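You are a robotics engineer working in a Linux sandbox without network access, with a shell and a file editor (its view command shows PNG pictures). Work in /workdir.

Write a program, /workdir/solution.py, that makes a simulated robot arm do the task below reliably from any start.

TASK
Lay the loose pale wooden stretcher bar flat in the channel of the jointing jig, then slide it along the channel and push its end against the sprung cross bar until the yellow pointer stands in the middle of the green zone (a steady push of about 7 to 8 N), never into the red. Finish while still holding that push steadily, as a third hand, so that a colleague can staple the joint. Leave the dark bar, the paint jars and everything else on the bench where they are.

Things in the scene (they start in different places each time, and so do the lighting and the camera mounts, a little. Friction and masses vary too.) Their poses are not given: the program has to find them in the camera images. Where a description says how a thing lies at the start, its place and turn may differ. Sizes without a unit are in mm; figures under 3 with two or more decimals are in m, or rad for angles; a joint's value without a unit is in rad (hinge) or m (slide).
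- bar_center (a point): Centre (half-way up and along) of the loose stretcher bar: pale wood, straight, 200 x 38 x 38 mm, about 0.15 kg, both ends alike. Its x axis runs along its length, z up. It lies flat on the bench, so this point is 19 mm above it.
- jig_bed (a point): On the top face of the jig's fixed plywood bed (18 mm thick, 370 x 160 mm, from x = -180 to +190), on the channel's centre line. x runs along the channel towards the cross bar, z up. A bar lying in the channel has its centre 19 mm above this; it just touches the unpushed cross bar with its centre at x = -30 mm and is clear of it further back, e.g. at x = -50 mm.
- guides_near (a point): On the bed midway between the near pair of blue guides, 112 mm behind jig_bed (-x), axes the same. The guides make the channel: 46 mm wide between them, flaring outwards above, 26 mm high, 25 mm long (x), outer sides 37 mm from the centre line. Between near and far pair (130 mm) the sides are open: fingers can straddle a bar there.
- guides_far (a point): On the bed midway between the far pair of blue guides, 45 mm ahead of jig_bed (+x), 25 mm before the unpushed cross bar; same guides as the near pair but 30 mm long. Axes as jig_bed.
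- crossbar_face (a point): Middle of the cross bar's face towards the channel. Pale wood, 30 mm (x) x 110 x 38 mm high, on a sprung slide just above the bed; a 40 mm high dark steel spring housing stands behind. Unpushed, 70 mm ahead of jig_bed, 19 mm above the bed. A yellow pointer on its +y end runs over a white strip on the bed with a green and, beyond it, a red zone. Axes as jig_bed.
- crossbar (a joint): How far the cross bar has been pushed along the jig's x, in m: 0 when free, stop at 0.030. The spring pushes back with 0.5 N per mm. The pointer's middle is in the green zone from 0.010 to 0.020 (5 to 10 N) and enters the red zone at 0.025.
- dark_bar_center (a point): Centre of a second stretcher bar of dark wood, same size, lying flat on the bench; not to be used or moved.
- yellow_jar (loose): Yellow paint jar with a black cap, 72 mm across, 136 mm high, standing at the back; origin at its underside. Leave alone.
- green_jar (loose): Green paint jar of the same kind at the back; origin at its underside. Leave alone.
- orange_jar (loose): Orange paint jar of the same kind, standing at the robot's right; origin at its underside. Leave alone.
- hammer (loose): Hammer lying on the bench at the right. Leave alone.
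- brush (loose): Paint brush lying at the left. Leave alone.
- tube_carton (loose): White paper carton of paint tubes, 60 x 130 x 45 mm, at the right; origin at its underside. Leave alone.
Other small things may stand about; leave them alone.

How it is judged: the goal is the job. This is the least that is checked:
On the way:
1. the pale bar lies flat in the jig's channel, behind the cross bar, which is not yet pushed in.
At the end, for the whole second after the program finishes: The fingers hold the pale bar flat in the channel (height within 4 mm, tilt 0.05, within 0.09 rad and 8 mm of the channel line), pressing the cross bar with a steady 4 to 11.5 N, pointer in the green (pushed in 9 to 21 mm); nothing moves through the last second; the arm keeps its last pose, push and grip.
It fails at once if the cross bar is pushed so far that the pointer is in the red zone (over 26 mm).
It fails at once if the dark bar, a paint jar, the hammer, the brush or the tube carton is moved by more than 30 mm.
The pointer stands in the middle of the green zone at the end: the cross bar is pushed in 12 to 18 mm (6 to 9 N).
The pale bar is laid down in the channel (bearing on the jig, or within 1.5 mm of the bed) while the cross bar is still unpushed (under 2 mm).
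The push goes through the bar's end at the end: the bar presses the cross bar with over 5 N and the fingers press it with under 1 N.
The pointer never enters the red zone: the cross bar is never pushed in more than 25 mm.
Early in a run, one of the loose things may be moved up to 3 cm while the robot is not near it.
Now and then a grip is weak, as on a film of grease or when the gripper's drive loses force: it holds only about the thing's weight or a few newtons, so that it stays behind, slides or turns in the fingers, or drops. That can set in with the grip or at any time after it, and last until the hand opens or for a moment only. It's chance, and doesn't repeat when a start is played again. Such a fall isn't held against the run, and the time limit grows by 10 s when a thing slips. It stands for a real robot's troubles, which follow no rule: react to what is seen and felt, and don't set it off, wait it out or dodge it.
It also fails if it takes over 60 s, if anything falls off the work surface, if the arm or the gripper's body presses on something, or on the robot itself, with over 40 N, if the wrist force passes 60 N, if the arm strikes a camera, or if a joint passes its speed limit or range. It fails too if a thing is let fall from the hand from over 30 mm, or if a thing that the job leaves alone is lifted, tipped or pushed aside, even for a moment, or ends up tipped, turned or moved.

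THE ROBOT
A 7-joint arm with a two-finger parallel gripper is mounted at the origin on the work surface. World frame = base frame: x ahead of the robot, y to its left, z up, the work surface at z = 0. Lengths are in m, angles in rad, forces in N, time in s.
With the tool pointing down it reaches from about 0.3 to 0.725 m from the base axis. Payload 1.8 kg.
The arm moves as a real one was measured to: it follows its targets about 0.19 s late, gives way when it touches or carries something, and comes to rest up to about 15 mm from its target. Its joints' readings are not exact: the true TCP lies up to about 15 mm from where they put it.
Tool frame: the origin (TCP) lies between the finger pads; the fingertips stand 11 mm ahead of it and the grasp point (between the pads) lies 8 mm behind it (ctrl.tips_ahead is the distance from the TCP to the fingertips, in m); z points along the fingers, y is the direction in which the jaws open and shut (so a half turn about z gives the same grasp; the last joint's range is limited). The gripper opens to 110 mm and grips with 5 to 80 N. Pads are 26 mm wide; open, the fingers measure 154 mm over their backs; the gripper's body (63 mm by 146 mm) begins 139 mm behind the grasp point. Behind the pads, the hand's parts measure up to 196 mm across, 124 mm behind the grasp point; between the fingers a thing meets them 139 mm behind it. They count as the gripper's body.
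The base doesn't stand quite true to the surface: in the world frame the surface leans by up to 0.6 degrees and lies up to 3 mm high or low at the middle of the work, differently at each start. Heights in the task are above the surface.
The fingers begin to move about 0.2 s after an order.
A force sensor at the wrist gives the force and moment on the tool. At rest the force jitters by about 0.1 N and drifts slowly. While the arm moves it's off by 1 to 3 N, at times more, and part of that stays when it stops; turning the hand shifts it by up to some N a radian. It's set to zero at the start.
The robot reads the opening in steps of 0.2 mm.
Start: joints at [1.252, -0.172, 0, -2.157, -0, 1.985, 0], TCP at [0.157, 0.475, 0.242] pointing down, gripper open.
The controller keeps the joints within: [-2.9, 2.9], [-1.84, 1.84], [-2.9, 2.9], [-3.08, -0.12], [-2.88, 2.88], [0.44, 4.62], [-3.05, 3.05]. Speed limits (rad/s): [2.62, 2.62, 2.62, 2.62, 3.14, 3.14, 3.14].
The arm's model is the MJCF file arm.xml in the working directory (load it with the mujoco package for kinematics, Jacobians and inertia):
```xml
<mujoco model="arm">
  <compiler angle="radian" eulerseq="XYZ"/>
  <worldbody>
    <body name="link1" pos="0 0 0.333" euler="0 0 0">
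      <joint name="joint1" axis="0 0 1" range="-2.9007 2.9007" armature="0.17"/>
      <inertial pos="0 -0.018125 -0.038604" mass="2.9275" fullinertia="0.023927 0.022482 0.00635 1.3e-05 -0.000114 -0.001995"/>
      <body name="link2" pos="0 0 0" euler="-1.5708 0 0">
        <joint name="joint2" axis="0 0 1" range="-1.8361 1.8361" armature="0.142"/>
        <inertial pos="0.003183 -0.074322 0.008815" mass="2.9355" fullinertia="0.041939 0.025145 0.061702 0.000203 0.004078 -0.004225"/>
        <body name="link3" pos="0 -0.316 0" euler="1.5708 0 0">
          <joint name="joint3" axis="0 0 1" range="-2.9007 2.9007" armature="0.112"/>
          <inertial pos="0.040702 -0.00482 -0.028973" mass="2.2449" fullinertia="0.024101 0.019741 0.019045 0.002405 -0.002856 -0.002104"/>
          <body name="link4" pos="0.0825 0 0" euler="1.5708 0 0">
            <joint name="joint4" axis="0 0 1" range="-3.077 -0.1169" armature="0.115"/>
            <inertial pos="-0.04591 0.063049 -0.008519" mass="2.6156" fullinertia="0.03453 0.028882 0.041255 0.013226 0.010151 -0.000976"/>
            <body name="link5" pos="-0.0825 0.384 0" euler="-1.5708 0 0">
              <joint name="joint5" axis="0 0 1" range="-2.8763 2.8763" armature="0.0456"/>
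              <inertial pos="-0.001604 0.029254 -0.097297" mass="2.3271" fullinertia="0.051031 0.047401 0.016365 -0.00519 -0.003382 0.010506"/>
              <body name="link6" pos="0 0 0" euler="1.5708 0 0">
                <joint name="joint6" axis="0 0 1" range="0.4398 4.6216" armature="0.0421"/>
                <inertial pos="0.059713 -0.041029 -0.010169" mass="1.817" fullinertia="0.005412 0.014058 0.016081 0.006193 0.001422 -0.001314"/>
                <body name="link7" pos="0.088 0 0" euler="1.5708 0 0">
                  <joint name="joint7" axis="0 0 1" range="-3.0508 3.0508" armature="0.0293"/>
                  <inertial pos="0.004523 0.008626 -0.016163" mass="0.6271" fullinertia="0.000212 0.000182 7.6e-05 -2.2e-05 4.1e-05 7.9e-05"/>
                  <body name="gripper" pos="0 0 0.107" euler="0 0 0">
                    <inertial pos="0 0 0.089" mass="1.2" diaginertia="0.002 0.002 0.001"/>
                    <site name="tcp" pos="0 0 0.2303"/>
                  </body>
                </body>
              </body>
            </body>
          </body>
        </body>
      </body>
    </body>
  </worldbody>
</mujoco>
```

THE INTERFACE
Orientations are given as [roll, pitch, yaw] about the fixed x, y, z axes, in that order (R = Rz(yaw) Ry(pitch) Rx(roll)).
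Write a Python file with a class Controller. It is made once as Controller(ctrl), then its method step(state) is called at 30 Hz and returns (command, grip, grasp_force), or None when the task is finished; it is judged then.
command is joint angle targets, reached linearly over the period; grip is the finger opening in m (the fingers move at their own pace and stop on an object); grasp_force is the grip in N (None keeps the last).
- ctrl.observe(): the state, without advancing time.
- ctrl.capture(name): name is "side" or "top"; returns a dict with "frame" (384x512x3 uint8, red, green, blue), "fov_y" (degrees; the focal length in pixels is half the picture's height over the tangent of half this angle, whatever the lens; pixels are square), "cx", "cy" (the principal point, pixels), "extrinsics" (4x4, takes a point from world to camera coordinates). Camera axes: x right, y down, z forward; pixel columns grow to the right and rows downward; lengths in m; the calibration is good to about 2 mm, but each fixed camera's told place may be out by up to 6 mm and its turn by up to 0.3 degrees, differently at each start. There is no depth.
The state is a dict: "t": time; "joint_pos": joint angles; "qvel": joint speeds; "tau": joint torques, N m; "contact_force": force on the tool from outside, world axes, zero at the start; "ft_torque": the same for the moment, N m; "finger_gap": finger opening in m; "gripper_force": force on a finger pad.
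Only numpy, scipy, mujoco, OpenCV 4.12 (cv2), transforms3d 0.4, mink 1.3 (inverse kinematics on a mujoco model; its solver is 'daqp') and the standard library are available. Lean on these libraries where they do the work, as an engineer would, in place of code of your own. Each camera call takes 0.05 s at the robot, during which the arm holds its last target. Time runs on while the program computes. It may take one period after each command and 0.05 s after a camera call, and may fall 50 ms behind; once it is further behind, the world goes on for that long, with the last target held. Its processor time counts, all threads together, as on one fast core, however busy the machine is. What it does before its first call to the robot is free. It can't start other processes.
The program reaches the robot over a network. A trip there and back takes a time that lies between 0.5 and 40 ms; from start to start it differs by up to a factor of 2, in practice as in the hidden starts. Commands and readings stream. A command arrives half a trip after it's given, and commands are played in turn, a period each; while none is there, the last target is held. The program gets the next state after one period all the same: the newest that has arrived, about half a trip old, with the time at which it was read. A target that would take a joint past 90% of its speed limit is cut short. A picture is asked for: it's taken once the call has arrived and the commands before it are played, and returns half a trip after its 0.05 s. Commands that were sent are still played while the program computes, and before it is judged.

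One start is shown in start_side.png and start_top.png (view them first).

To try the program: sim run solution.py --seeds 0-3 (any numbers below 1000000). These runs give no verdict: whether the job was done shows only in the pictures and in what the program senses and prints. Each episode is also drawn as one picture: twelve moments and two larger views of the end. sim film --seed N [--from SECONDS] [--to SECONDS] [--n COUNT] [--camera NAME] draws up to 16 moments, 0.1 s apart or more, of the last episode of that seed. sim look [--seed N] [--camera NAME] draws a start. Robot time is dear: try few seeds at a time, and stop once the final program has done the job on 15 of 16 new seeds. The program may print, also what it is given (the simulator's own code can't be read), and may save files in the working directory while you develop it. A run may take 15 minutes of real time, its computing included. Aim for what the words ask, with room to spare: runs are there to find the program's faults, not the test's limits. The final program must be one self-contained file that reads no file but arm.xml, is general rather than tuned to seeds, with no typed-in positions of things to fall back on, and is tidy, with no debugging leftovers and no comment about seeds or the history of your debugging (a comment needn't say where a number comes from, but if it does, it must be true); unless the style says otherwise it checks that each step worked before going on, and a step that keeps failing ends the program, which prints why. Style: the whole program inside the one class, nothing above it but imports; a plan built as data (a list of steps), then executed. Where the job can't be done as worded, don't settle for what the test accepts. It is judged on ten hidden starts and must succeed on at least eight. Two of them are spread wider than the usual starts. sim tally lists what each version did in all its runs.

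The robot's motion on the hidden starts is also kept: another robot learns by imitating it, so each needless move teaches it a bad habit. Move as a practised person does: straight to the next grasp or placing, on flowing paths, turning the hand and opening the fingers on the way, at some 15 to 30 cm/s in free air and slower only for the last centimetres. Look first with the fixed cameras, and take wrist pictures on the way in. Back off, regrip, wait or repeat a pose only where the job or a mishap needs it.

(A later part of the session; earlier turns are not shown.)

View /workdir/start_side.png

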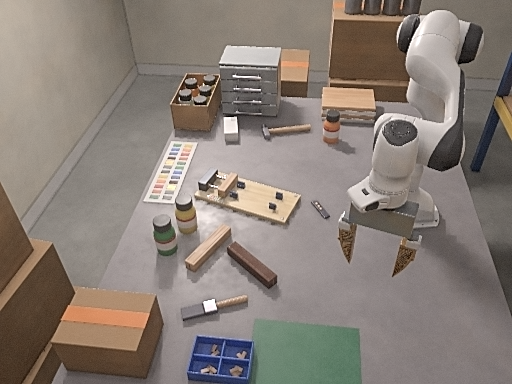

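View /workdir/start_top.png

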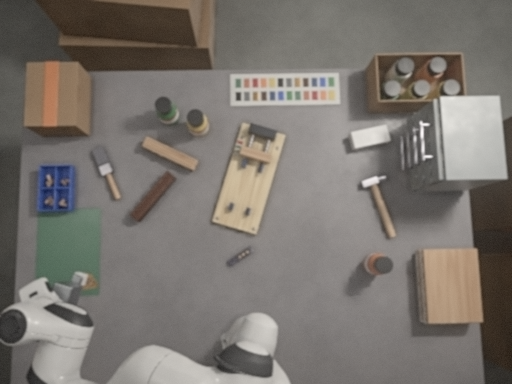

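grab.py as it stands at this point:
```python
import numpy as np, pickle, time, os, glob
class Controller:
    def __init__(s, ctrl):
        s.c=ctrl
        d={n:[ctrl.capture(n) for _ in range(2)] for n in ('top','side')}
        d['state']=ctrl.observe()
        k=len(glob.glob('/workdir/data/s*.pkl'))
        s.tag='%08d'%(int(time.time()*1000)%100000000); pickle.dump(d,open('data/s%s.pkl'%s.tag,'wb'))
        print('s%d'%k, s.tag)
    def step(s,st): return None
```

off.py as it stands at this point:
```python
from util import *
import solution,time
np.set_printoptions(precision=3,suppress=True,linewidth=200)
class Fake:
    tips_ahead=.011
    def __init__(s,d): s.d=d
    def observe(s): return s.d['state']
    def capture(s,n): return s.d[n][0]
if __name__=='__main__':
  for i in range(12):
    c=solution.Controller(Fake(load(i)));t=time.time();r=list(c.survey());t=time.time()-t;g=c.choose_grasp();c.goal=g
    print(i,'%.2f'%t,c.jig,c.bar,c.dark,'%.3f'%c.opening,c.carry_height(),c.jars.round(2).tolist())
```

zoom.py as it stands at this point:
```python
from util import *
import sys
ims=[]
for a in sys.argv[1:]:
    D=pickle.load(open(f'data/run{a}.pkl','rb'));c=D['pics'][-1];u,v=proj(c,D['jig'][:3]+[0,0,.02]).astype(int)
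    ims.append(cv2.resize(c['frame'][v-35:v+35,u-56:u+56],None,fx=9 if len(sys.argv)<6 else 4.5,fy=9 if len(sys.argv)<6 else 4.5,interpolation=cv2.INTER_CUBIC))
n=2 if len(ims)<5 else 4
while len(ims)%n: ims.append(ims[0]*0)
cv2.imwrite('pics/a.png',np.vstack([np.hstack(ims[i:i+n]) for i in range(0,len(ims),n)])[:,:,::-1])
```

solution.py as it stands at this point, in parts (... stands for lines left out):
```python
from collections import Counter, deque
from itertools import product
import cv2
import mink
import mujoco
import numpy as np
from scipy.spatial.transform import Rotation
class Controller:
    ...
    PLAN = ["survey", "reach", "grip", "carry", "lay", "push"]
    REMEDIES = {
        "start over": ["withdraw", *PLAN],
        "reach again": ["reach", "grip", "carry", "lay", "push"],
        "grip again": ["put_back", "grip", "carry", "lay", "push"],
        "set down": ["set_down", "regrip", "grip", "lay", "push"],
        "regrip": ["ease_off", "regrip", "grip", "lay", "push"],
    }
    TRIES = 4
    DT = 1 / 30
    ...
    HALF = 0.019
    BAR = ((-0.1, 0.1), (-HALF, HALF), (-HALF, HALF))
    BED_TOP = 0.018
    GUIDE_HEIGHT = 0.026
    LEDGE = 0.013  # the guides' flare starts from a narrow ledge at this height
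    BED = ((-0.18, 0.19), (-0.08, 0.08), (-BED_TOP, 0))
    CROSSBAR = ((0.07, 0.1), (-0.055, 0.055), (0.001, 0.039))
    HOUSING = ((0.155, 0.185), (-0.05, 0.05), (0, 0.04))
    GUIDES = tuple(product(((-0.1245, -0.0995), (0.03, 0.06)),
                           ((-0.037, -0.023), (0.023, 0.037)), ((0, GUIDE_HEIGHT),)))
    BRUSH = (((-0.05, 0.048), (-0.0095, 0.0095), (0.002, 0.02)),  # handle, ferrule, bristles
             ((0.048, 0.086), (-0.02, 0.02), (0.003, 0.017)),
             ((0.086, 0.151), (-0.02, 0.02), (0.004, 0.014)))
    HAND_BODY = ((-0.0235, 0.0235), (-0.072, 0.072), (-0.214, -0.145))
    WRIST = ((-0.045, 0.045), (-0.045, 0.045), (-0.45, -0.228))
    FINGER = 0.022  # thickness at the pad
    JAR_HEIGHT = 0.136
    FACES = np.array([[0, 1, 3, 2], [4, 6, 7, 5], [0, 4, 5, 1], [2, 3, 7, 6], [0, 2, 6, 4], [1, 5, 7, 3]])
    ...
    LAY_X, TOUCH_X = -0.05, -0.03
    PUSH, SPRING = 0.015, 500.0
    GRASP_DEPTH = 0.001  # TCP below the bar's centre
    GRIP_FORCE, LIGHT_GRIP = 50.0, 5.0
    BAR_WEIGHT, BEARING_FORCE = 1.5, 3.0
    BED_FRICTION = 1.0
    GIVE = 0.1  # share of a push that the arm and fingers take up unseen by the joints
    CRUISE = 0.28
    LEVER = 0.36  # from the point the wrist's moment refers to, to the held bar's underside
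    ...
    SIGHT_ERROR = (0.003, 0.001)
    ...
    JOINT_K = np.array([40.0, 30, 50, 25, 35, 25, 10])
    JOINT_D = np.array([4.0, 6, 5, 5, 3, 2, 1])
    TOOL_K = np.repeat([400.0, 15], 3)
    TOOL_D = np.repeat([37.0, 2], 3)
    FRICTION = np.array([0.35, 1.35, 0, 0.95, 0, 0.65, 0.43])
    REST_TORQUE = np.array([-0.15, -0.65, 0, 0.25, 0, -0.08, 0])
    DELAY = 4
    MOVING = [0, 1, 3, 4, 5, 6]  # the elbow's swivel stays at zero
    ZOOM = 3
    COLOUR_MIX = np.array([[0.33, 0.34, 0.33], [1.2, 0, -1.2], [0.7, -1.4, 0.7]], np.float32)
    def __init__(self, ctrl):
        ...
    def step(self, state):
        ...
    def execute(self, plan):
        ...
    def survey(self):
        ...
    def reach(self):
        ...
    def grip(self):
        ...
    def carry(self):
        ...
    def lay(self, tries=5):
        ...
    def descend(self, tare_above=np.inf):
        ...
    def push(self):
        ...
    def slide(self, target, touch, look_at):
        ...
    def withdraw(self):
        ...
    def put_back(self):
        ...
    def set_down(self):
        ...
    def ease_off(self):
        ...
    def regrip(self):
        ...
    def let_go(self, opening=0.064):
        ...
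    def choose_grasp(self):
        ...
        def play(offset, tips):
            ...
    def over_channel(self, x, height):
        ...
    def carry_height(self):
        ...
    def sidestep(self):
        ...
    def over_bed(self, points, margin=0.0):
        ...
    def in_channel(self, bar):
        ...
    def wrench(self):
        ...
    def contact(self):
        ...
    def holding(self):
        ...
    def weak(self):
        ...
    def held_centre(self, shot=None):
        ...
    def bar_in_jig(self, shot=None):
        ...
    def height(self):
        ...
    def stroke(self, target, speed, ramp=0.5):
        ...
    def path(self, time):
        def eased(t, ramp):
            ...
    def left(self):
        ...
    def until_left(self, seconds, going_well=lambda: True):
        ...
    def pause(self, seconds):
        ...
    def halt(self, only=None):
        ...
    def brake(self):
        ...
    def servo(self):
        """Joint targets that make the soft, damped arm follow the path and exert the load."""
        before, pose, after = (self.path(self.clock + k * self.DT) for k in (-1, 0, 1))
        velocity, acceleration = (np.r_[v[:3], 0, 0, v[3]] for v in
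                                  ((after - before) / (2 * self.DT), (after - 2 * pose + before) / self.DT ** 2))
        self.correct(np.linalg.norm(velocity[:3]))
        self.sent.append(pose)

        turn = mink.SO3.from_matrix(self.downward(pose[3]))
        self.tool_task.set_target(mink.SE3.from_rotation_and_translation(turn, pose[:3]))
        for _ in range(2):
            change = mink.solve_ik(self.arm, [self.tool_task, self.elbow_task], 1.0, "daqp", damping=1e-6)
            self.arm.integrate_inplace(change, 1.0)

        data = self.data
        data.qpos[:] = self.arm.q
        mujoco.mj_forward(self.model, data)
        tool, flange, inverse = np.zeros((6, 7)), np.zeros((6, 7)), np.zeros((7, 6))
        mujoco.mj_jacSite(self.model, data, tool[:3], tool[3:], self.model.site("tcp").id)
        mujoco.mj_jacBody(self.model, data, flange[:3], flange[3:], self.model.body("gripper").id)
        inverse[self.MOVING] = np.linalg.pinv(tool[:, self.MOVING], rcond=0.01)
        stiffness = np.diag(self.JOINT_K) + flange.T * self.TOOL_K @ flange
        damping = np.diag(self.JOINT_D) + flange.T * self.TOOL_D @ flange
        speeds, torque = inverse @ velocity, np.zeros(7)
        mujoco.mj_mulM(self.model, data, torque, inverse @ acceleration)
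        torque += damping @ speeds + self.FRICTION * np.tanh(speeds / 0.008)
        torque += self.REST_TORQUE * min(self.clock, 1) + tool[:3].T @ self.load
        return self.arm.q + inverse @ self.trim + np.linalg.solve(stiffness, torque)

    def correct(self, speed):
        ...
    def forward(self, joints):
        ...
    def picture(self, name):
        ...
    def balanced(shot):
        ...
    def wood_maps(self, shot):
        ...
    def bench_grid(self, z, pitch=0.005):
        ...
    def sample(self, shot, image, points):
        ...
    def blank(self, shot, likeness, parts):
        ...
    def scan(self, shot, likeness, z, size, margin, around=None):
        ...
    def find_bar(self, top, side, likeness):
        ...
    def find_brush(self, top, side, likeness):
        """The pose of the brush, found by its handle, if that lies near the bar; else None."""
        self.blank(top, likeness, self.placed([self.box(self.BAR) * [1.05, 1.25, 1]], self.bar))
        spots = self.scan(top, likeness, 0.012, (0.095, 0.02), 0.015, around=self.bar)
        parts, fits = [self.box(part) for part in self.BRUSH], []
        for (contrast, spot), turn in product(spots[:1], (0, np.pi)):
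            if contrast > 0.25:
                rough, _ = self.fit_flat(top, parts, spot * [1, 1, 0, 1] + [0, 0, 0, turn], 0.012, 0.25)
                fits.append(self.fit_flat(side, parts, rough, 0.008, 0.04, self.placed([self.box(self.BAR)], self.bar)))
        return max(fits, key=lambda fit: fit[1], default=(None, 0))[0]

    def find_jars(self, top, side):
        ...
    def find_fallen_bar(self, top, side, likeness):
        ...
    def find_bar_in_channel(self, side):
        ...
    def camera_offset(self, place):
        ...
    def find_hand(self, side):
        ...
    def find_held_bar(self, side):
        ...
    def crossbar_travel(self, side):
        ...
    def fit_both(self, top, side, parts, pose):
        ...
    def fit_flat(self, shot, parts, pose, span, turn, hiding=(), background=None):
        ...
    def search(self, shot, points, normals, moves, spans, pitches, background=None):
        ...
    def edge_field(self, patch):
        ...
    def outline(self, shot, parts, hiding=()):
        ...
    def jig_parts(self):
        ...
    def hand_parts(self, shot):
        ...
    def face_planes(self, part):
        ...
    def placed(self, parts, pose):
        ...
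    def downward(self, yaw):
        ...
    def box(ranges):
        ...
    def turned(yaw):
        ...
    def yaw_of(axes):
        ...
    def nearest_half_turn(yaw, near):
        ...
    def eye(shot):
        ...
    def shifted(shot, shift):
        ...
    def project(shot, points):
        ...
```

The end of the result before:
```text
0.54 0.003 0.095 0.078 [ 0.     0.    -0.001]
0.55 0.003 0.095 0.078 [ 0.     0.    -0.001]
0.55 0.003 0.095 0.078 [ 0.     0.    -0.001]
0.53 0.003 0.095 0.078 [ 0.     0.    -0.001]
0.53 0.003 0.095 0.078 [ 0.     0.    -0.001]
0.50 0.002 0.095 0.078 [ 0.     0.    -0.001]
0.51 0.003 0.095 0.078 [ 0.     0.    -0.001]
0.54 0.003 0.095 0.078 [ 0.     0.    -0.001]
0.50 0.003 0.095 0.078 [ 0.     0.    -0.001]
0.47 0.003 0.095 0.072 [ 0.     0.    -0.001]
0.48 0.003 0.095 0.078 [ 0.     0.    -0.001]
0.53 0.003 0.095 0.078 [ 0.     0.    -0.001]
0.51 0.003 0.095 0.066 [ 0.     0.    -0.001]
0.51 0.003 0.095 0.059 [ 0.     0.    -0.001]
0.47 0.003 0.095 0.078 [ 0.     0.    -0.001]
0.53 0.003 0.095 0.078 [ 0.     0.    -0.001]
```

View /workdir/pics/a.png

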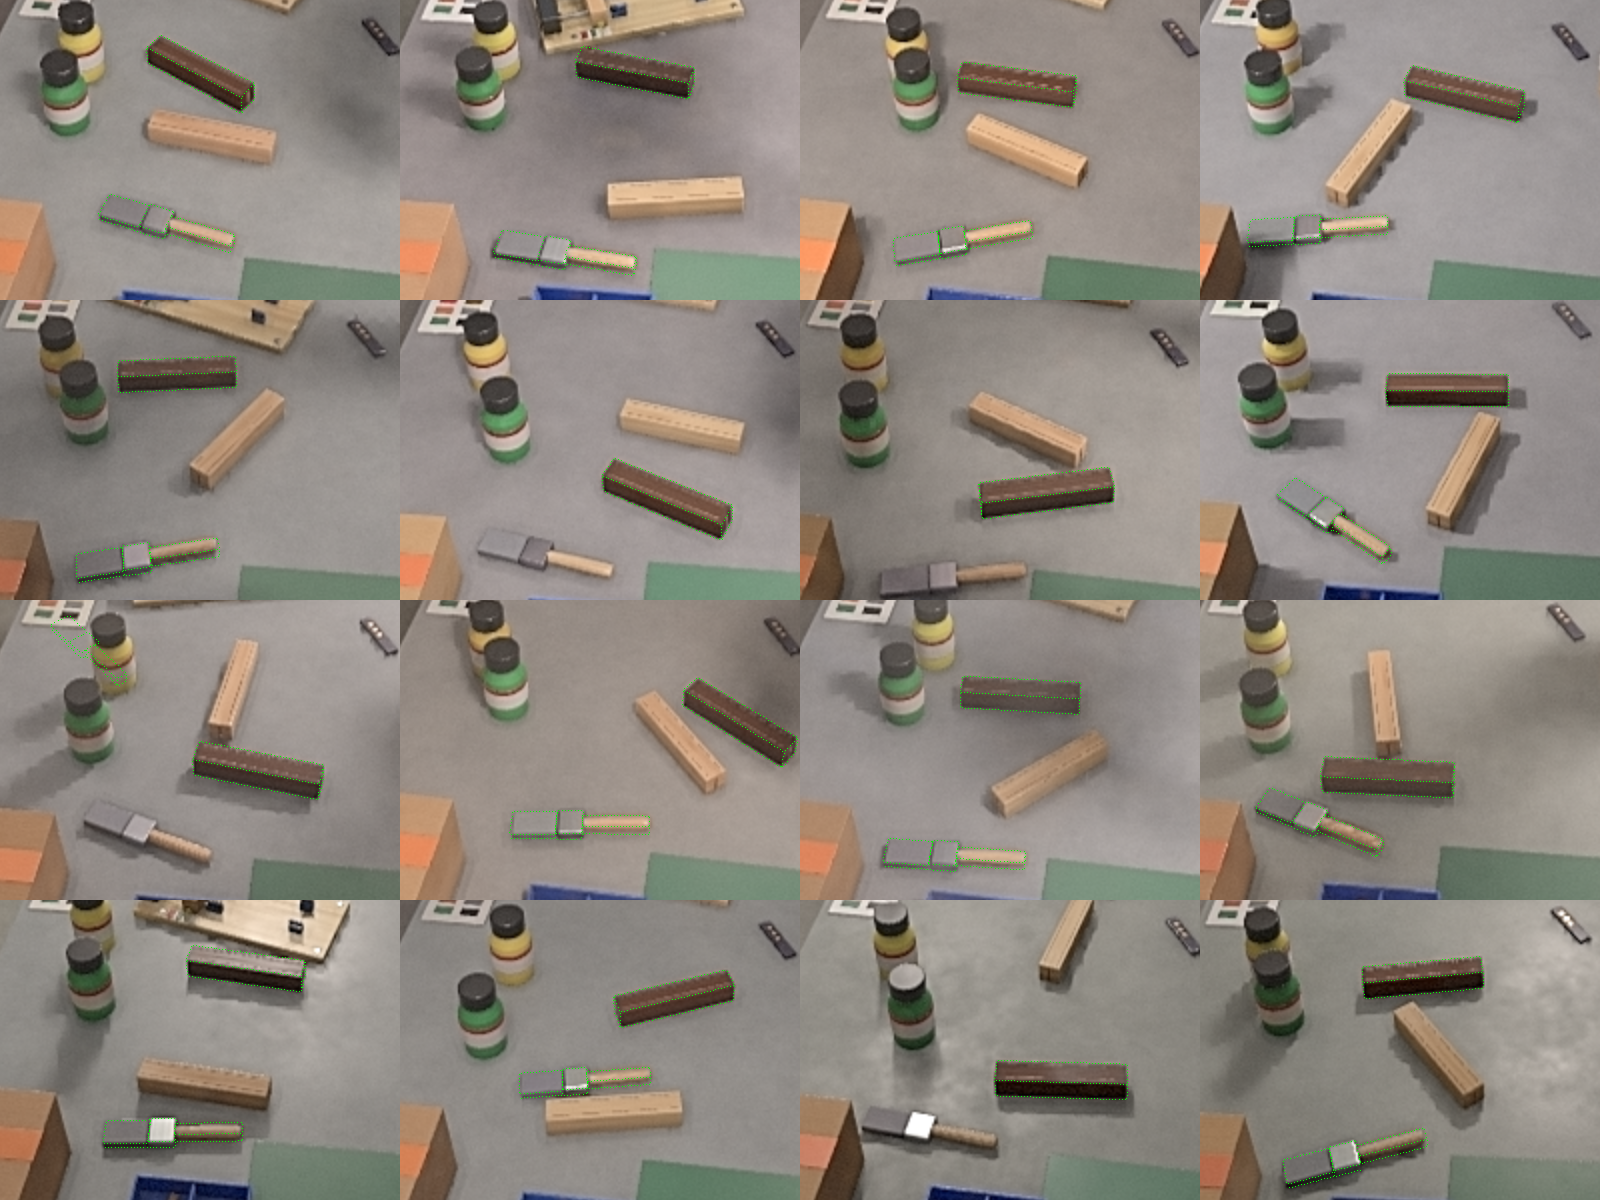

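```bash
cd /workdir; sed -i 's/in product(spots\[:1\], (0, np.pi))/in product(spots[:2], (0, np.pi))/' solution.py; sed -i 's/for _ in range(2)/for _ in range(1)/' grab.py;  sim run grab.py --seeds 100-123 > map.txt
python - <<'E'
import re,os
for s,tag in re.findall(r'seed (\d+): ran.*?s\d+ (\d{8})',open('map.txt').read(),re.S): os.rename(f'data/s{tag}.pkl',f'data/seed{s}.pkl')
from off import *
np.set_printoptions(precision=2)
class C(solution.Controller):
    sc=[]
    def fit_both(s,*a):
        r=super().fit_both(*a);s.sc.append(round(r[0],2));return r
    def scan(s,*a,**k):
        r=super().scan(*a,**k);s.sc.append([round(x[0],2) for x in r[:2]]);return r
ims=[]
for i in range(100,124):
    c=C(Fake(load(i)));c.sc=[];r=list(c.survey());sh=c.first['top'];im=sh['frame'].copy();c.goal=c.choose_grasp();print(i,c.sc,c.carry_height(),round(c.opening,3),c.offsets[0][1][:2]*1e3,c.offsets[1][1][:2]*1e3)
    for (b,p),col in zip([((c.BAR,),c.bar),((c.CROSSBAR,c.BED),c.jig)]+c.others,[(0,255,0),(0,0,255),(255,0,0),(255,0,255)]):
      for u,v in c.project(sh,c.outline(sh,c.placed([c.box(x) for x in b],p-np.r_[c.camera_offset(p[:3]),0]))[0]).round().astype(int): cv2.circle(im,(int(u),int(v)),0,col)
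    ims.append(cv2.resize(im[70:280,60:400],None,fx=1.45,fy=1.45))
cv2.imwrite('pics/a.png',np.vstack([np.hstack(ims[i:i+4]) for i in range(0,24,4)])[:,:,::-1])
E
```

View /workdir/pics/a.png

```text
100 [[0.67, 0.26], 0.55, 0.38, [0.73, 0.58], 0.57, 0.43, [0.58, 0.22], 0.48, 0.29, [0.45]] 0.166 0.078 [ 4.   14.08] [ 4.32 12.8 ]
101 [[0.68, 0.24], 0.55, 0.37, [0.76, 0.61], 0.62, 0.41, [0.82, 0.31], 0.55, 0.11, [0.35]] 0.095 0.078 [ 0.96 -6.72] [ 1.6  -0.16]
102 [[0.67, 0.27], 0.56, 0.39, [0.76, 0.64], 0.59, 0.41, [0.69, 0.23], 0.46, 0.59, [0.59, 0.2]] 0.095 0.078 [ -4.   -16.32] [ -3.68 -16.64]
103 [[0.68, 0.26], 0.56, 0.38, [0.69, 0.51], 0.63, 0.39, [0.81, 0.2], 0.54, 0.2, [0.2, 0.04]] 0.095 0.078 [-4.96 -2.4 ] [-3.68 -3.36]
104 [[0.76, 0.33], 0.57, 0.38, [0.76, 0.53], 0.6, 0.43, [0.81, 0.24], 0.51, 0.14, [0.23, 0.1]] 0.095 0.078 [ 1.28 -4.16] [ 1.28 -4.48]
105 [[0.69, 0.4], 0.58, 0.4, [0.83, 0.59], 0.58, 0.4, [0.44, 0.32], 0.54, 0.17, [0.25, 0.14]] 0.095 0.078 [-12.64 -16.8 ] [-14.56 -16.48]
106 [[0.7, 0.27], 0.52, 0.34, [0.8, 0.5], 0.55, 0.37, [0.78, 0.24], 0.6, 0.21, [0.41]] 0.166 0.078 [ 4.64 -1.6 ] [ 3.36 -2.88]
107 [[0.73, 0.32], 0.57, 0.37, [0.75, 0.64], 0.54, 0.41, [0.84, 0.2], 0.61, 0.21, [0.66]] 0.095 0.078 [ 0.64 10.08] [-0.64 16.32]
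108 [[0.71, 0.3], 0.57, 0.4, [0.77, 0.61], 0.63, 0.39, [0.77, 0.31], 0.58, 0.19, [0.68]] 0.095 0.07 [ 4.96 11.52] [5.6 7.2]
109 [[0.72, 0.3], 0.56, 0.38, [0.81, 0.65], 0.56, 0.47, [0.78, 0.29], 0.48, 0.11, [0.58, 0.48]] 0.095 0.078 [-1.6 17.6] [ 0.8  19.52]
110 [[0.71, 0.29], 0.57, 0.41, [0.81, 0.48], 0.57, 0.45, [0.81, 0.23], 0.5, 0.26, [0.05, 0.05]] 0.095 0.078 [ 22.88 -27.52] [ 20.16 -18.56]
111 [[0.75, 0.3], 0.57, 0.4, [0.81, 0.65], 0.6, 0.45, [0.82, 0.34], 0.51, 0.13, [0.44]] 0.095 0.078 [8.96 2.72] [8.  5.6]
112 [[0.67, 0.45], 0.53, 0.36, [0.78, 0.57], 0.59, 0.36, [0.85, 0.31], 0.59, 0.17, [0.64]] 0.095 0.078 [ -4.   -14.56] [ -4.96 -14.24]
113 [[0.62, 0.27], 0.57, 0.38, [0.68, 0.51], 0.54, 0.4, [0.73, 0.19], 0.53, 0.33, [0.51, 0.33]] 0.095 0.078 [ 1.6  -3.68] [-1.44 -5.44]
114 [[0.63, 0.29], 0.52, 0.35, [0.76, 0.58], 0.58, 0.41, [0.51, 0.27], 0.54, 0.19, [0.29, 0.07]] 0.095 0.078 [1.28 8.  ] [2.88 9.44]
115 [[0.67, 0.29], 0.54, 0.36, [0.77, 0.59], 0.51, 0.35, [0.76, 0.28], 0.5, 0.15, [0.54]] 0.095 0.078 [ 0.64 -0.96] [ 1.92 -2.24]
116 [[0.66, 0.27], 0.49, 0.34, [0.73, 0.55], 0.52, 0.41, [0.7, 0.21], 0.53, 0.17, [0.48, 0.47]] 0.095 0.078 [ 6.24 -8.  ] [  4.32 -10.4 ]
117 [[0.7, 0.31], 0.56, 0.41, [0.79, 0.64], 0.55, 0.42, [0.78, 0.28], 0.53, 0.12, [0.53]] 0.095 0.06 [-1.6   4.32] [-0.32 -3.68]
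118 [[0.75, 0.28], 0.52, 0.36, [0.77, 0.49], 0.56, 0.36, [0.83, 0.39], 0.49, 0.32, [0.21, 0.12]] 0.095 0.078 [ 3.04 -0.64] [ 3.04 -3.84]
119 [[0.75, 0.33], 0.56, 0.39, [0.81, 0.58], 0.53, 0.39, [0.85, 0.25], 0.52, 0.15, [0.09, 0.07]] 0.095 0.078 [-2.24 11.68] [-0.8   6.72]
120 [[0.66, 0.29], 0.56, 0.37, [0.77, 0.61], 0.56, 0.44, [0.81, 0.29], 0.49, 0.16, [0.36]] 0.095 0.078 [ 4.96 10.08] [ 3.68 13.76]
121 [[0.68, 0.29], 0.55, 0.39, [0.79, 0.55], 0.59, 0.41, [0.71, 0.27], 0.48, 0.16, [0.57]] 0.095 0.078 [15.04 15.84] [12.96 11.84]
122 [[0.71, 0.3], 0.49, 0.35, [0.7, 0.54], 0.59, 0.4, [0.29, 0.28], 0.51, 0.12, [0.38, 0.19]] 0.166 0.078 [  9.28 -10.56] [  8.   -10.56]
123 [[0.7, 0.34], 0.52, 0.36, [0.79, 0.58], 0.57, 0.44, [0.73, 0.27], 0.53, 0.17, [0.61]] 0.095 0.075 [-7.68 -8.32] [ -3.68 -14.72]
```

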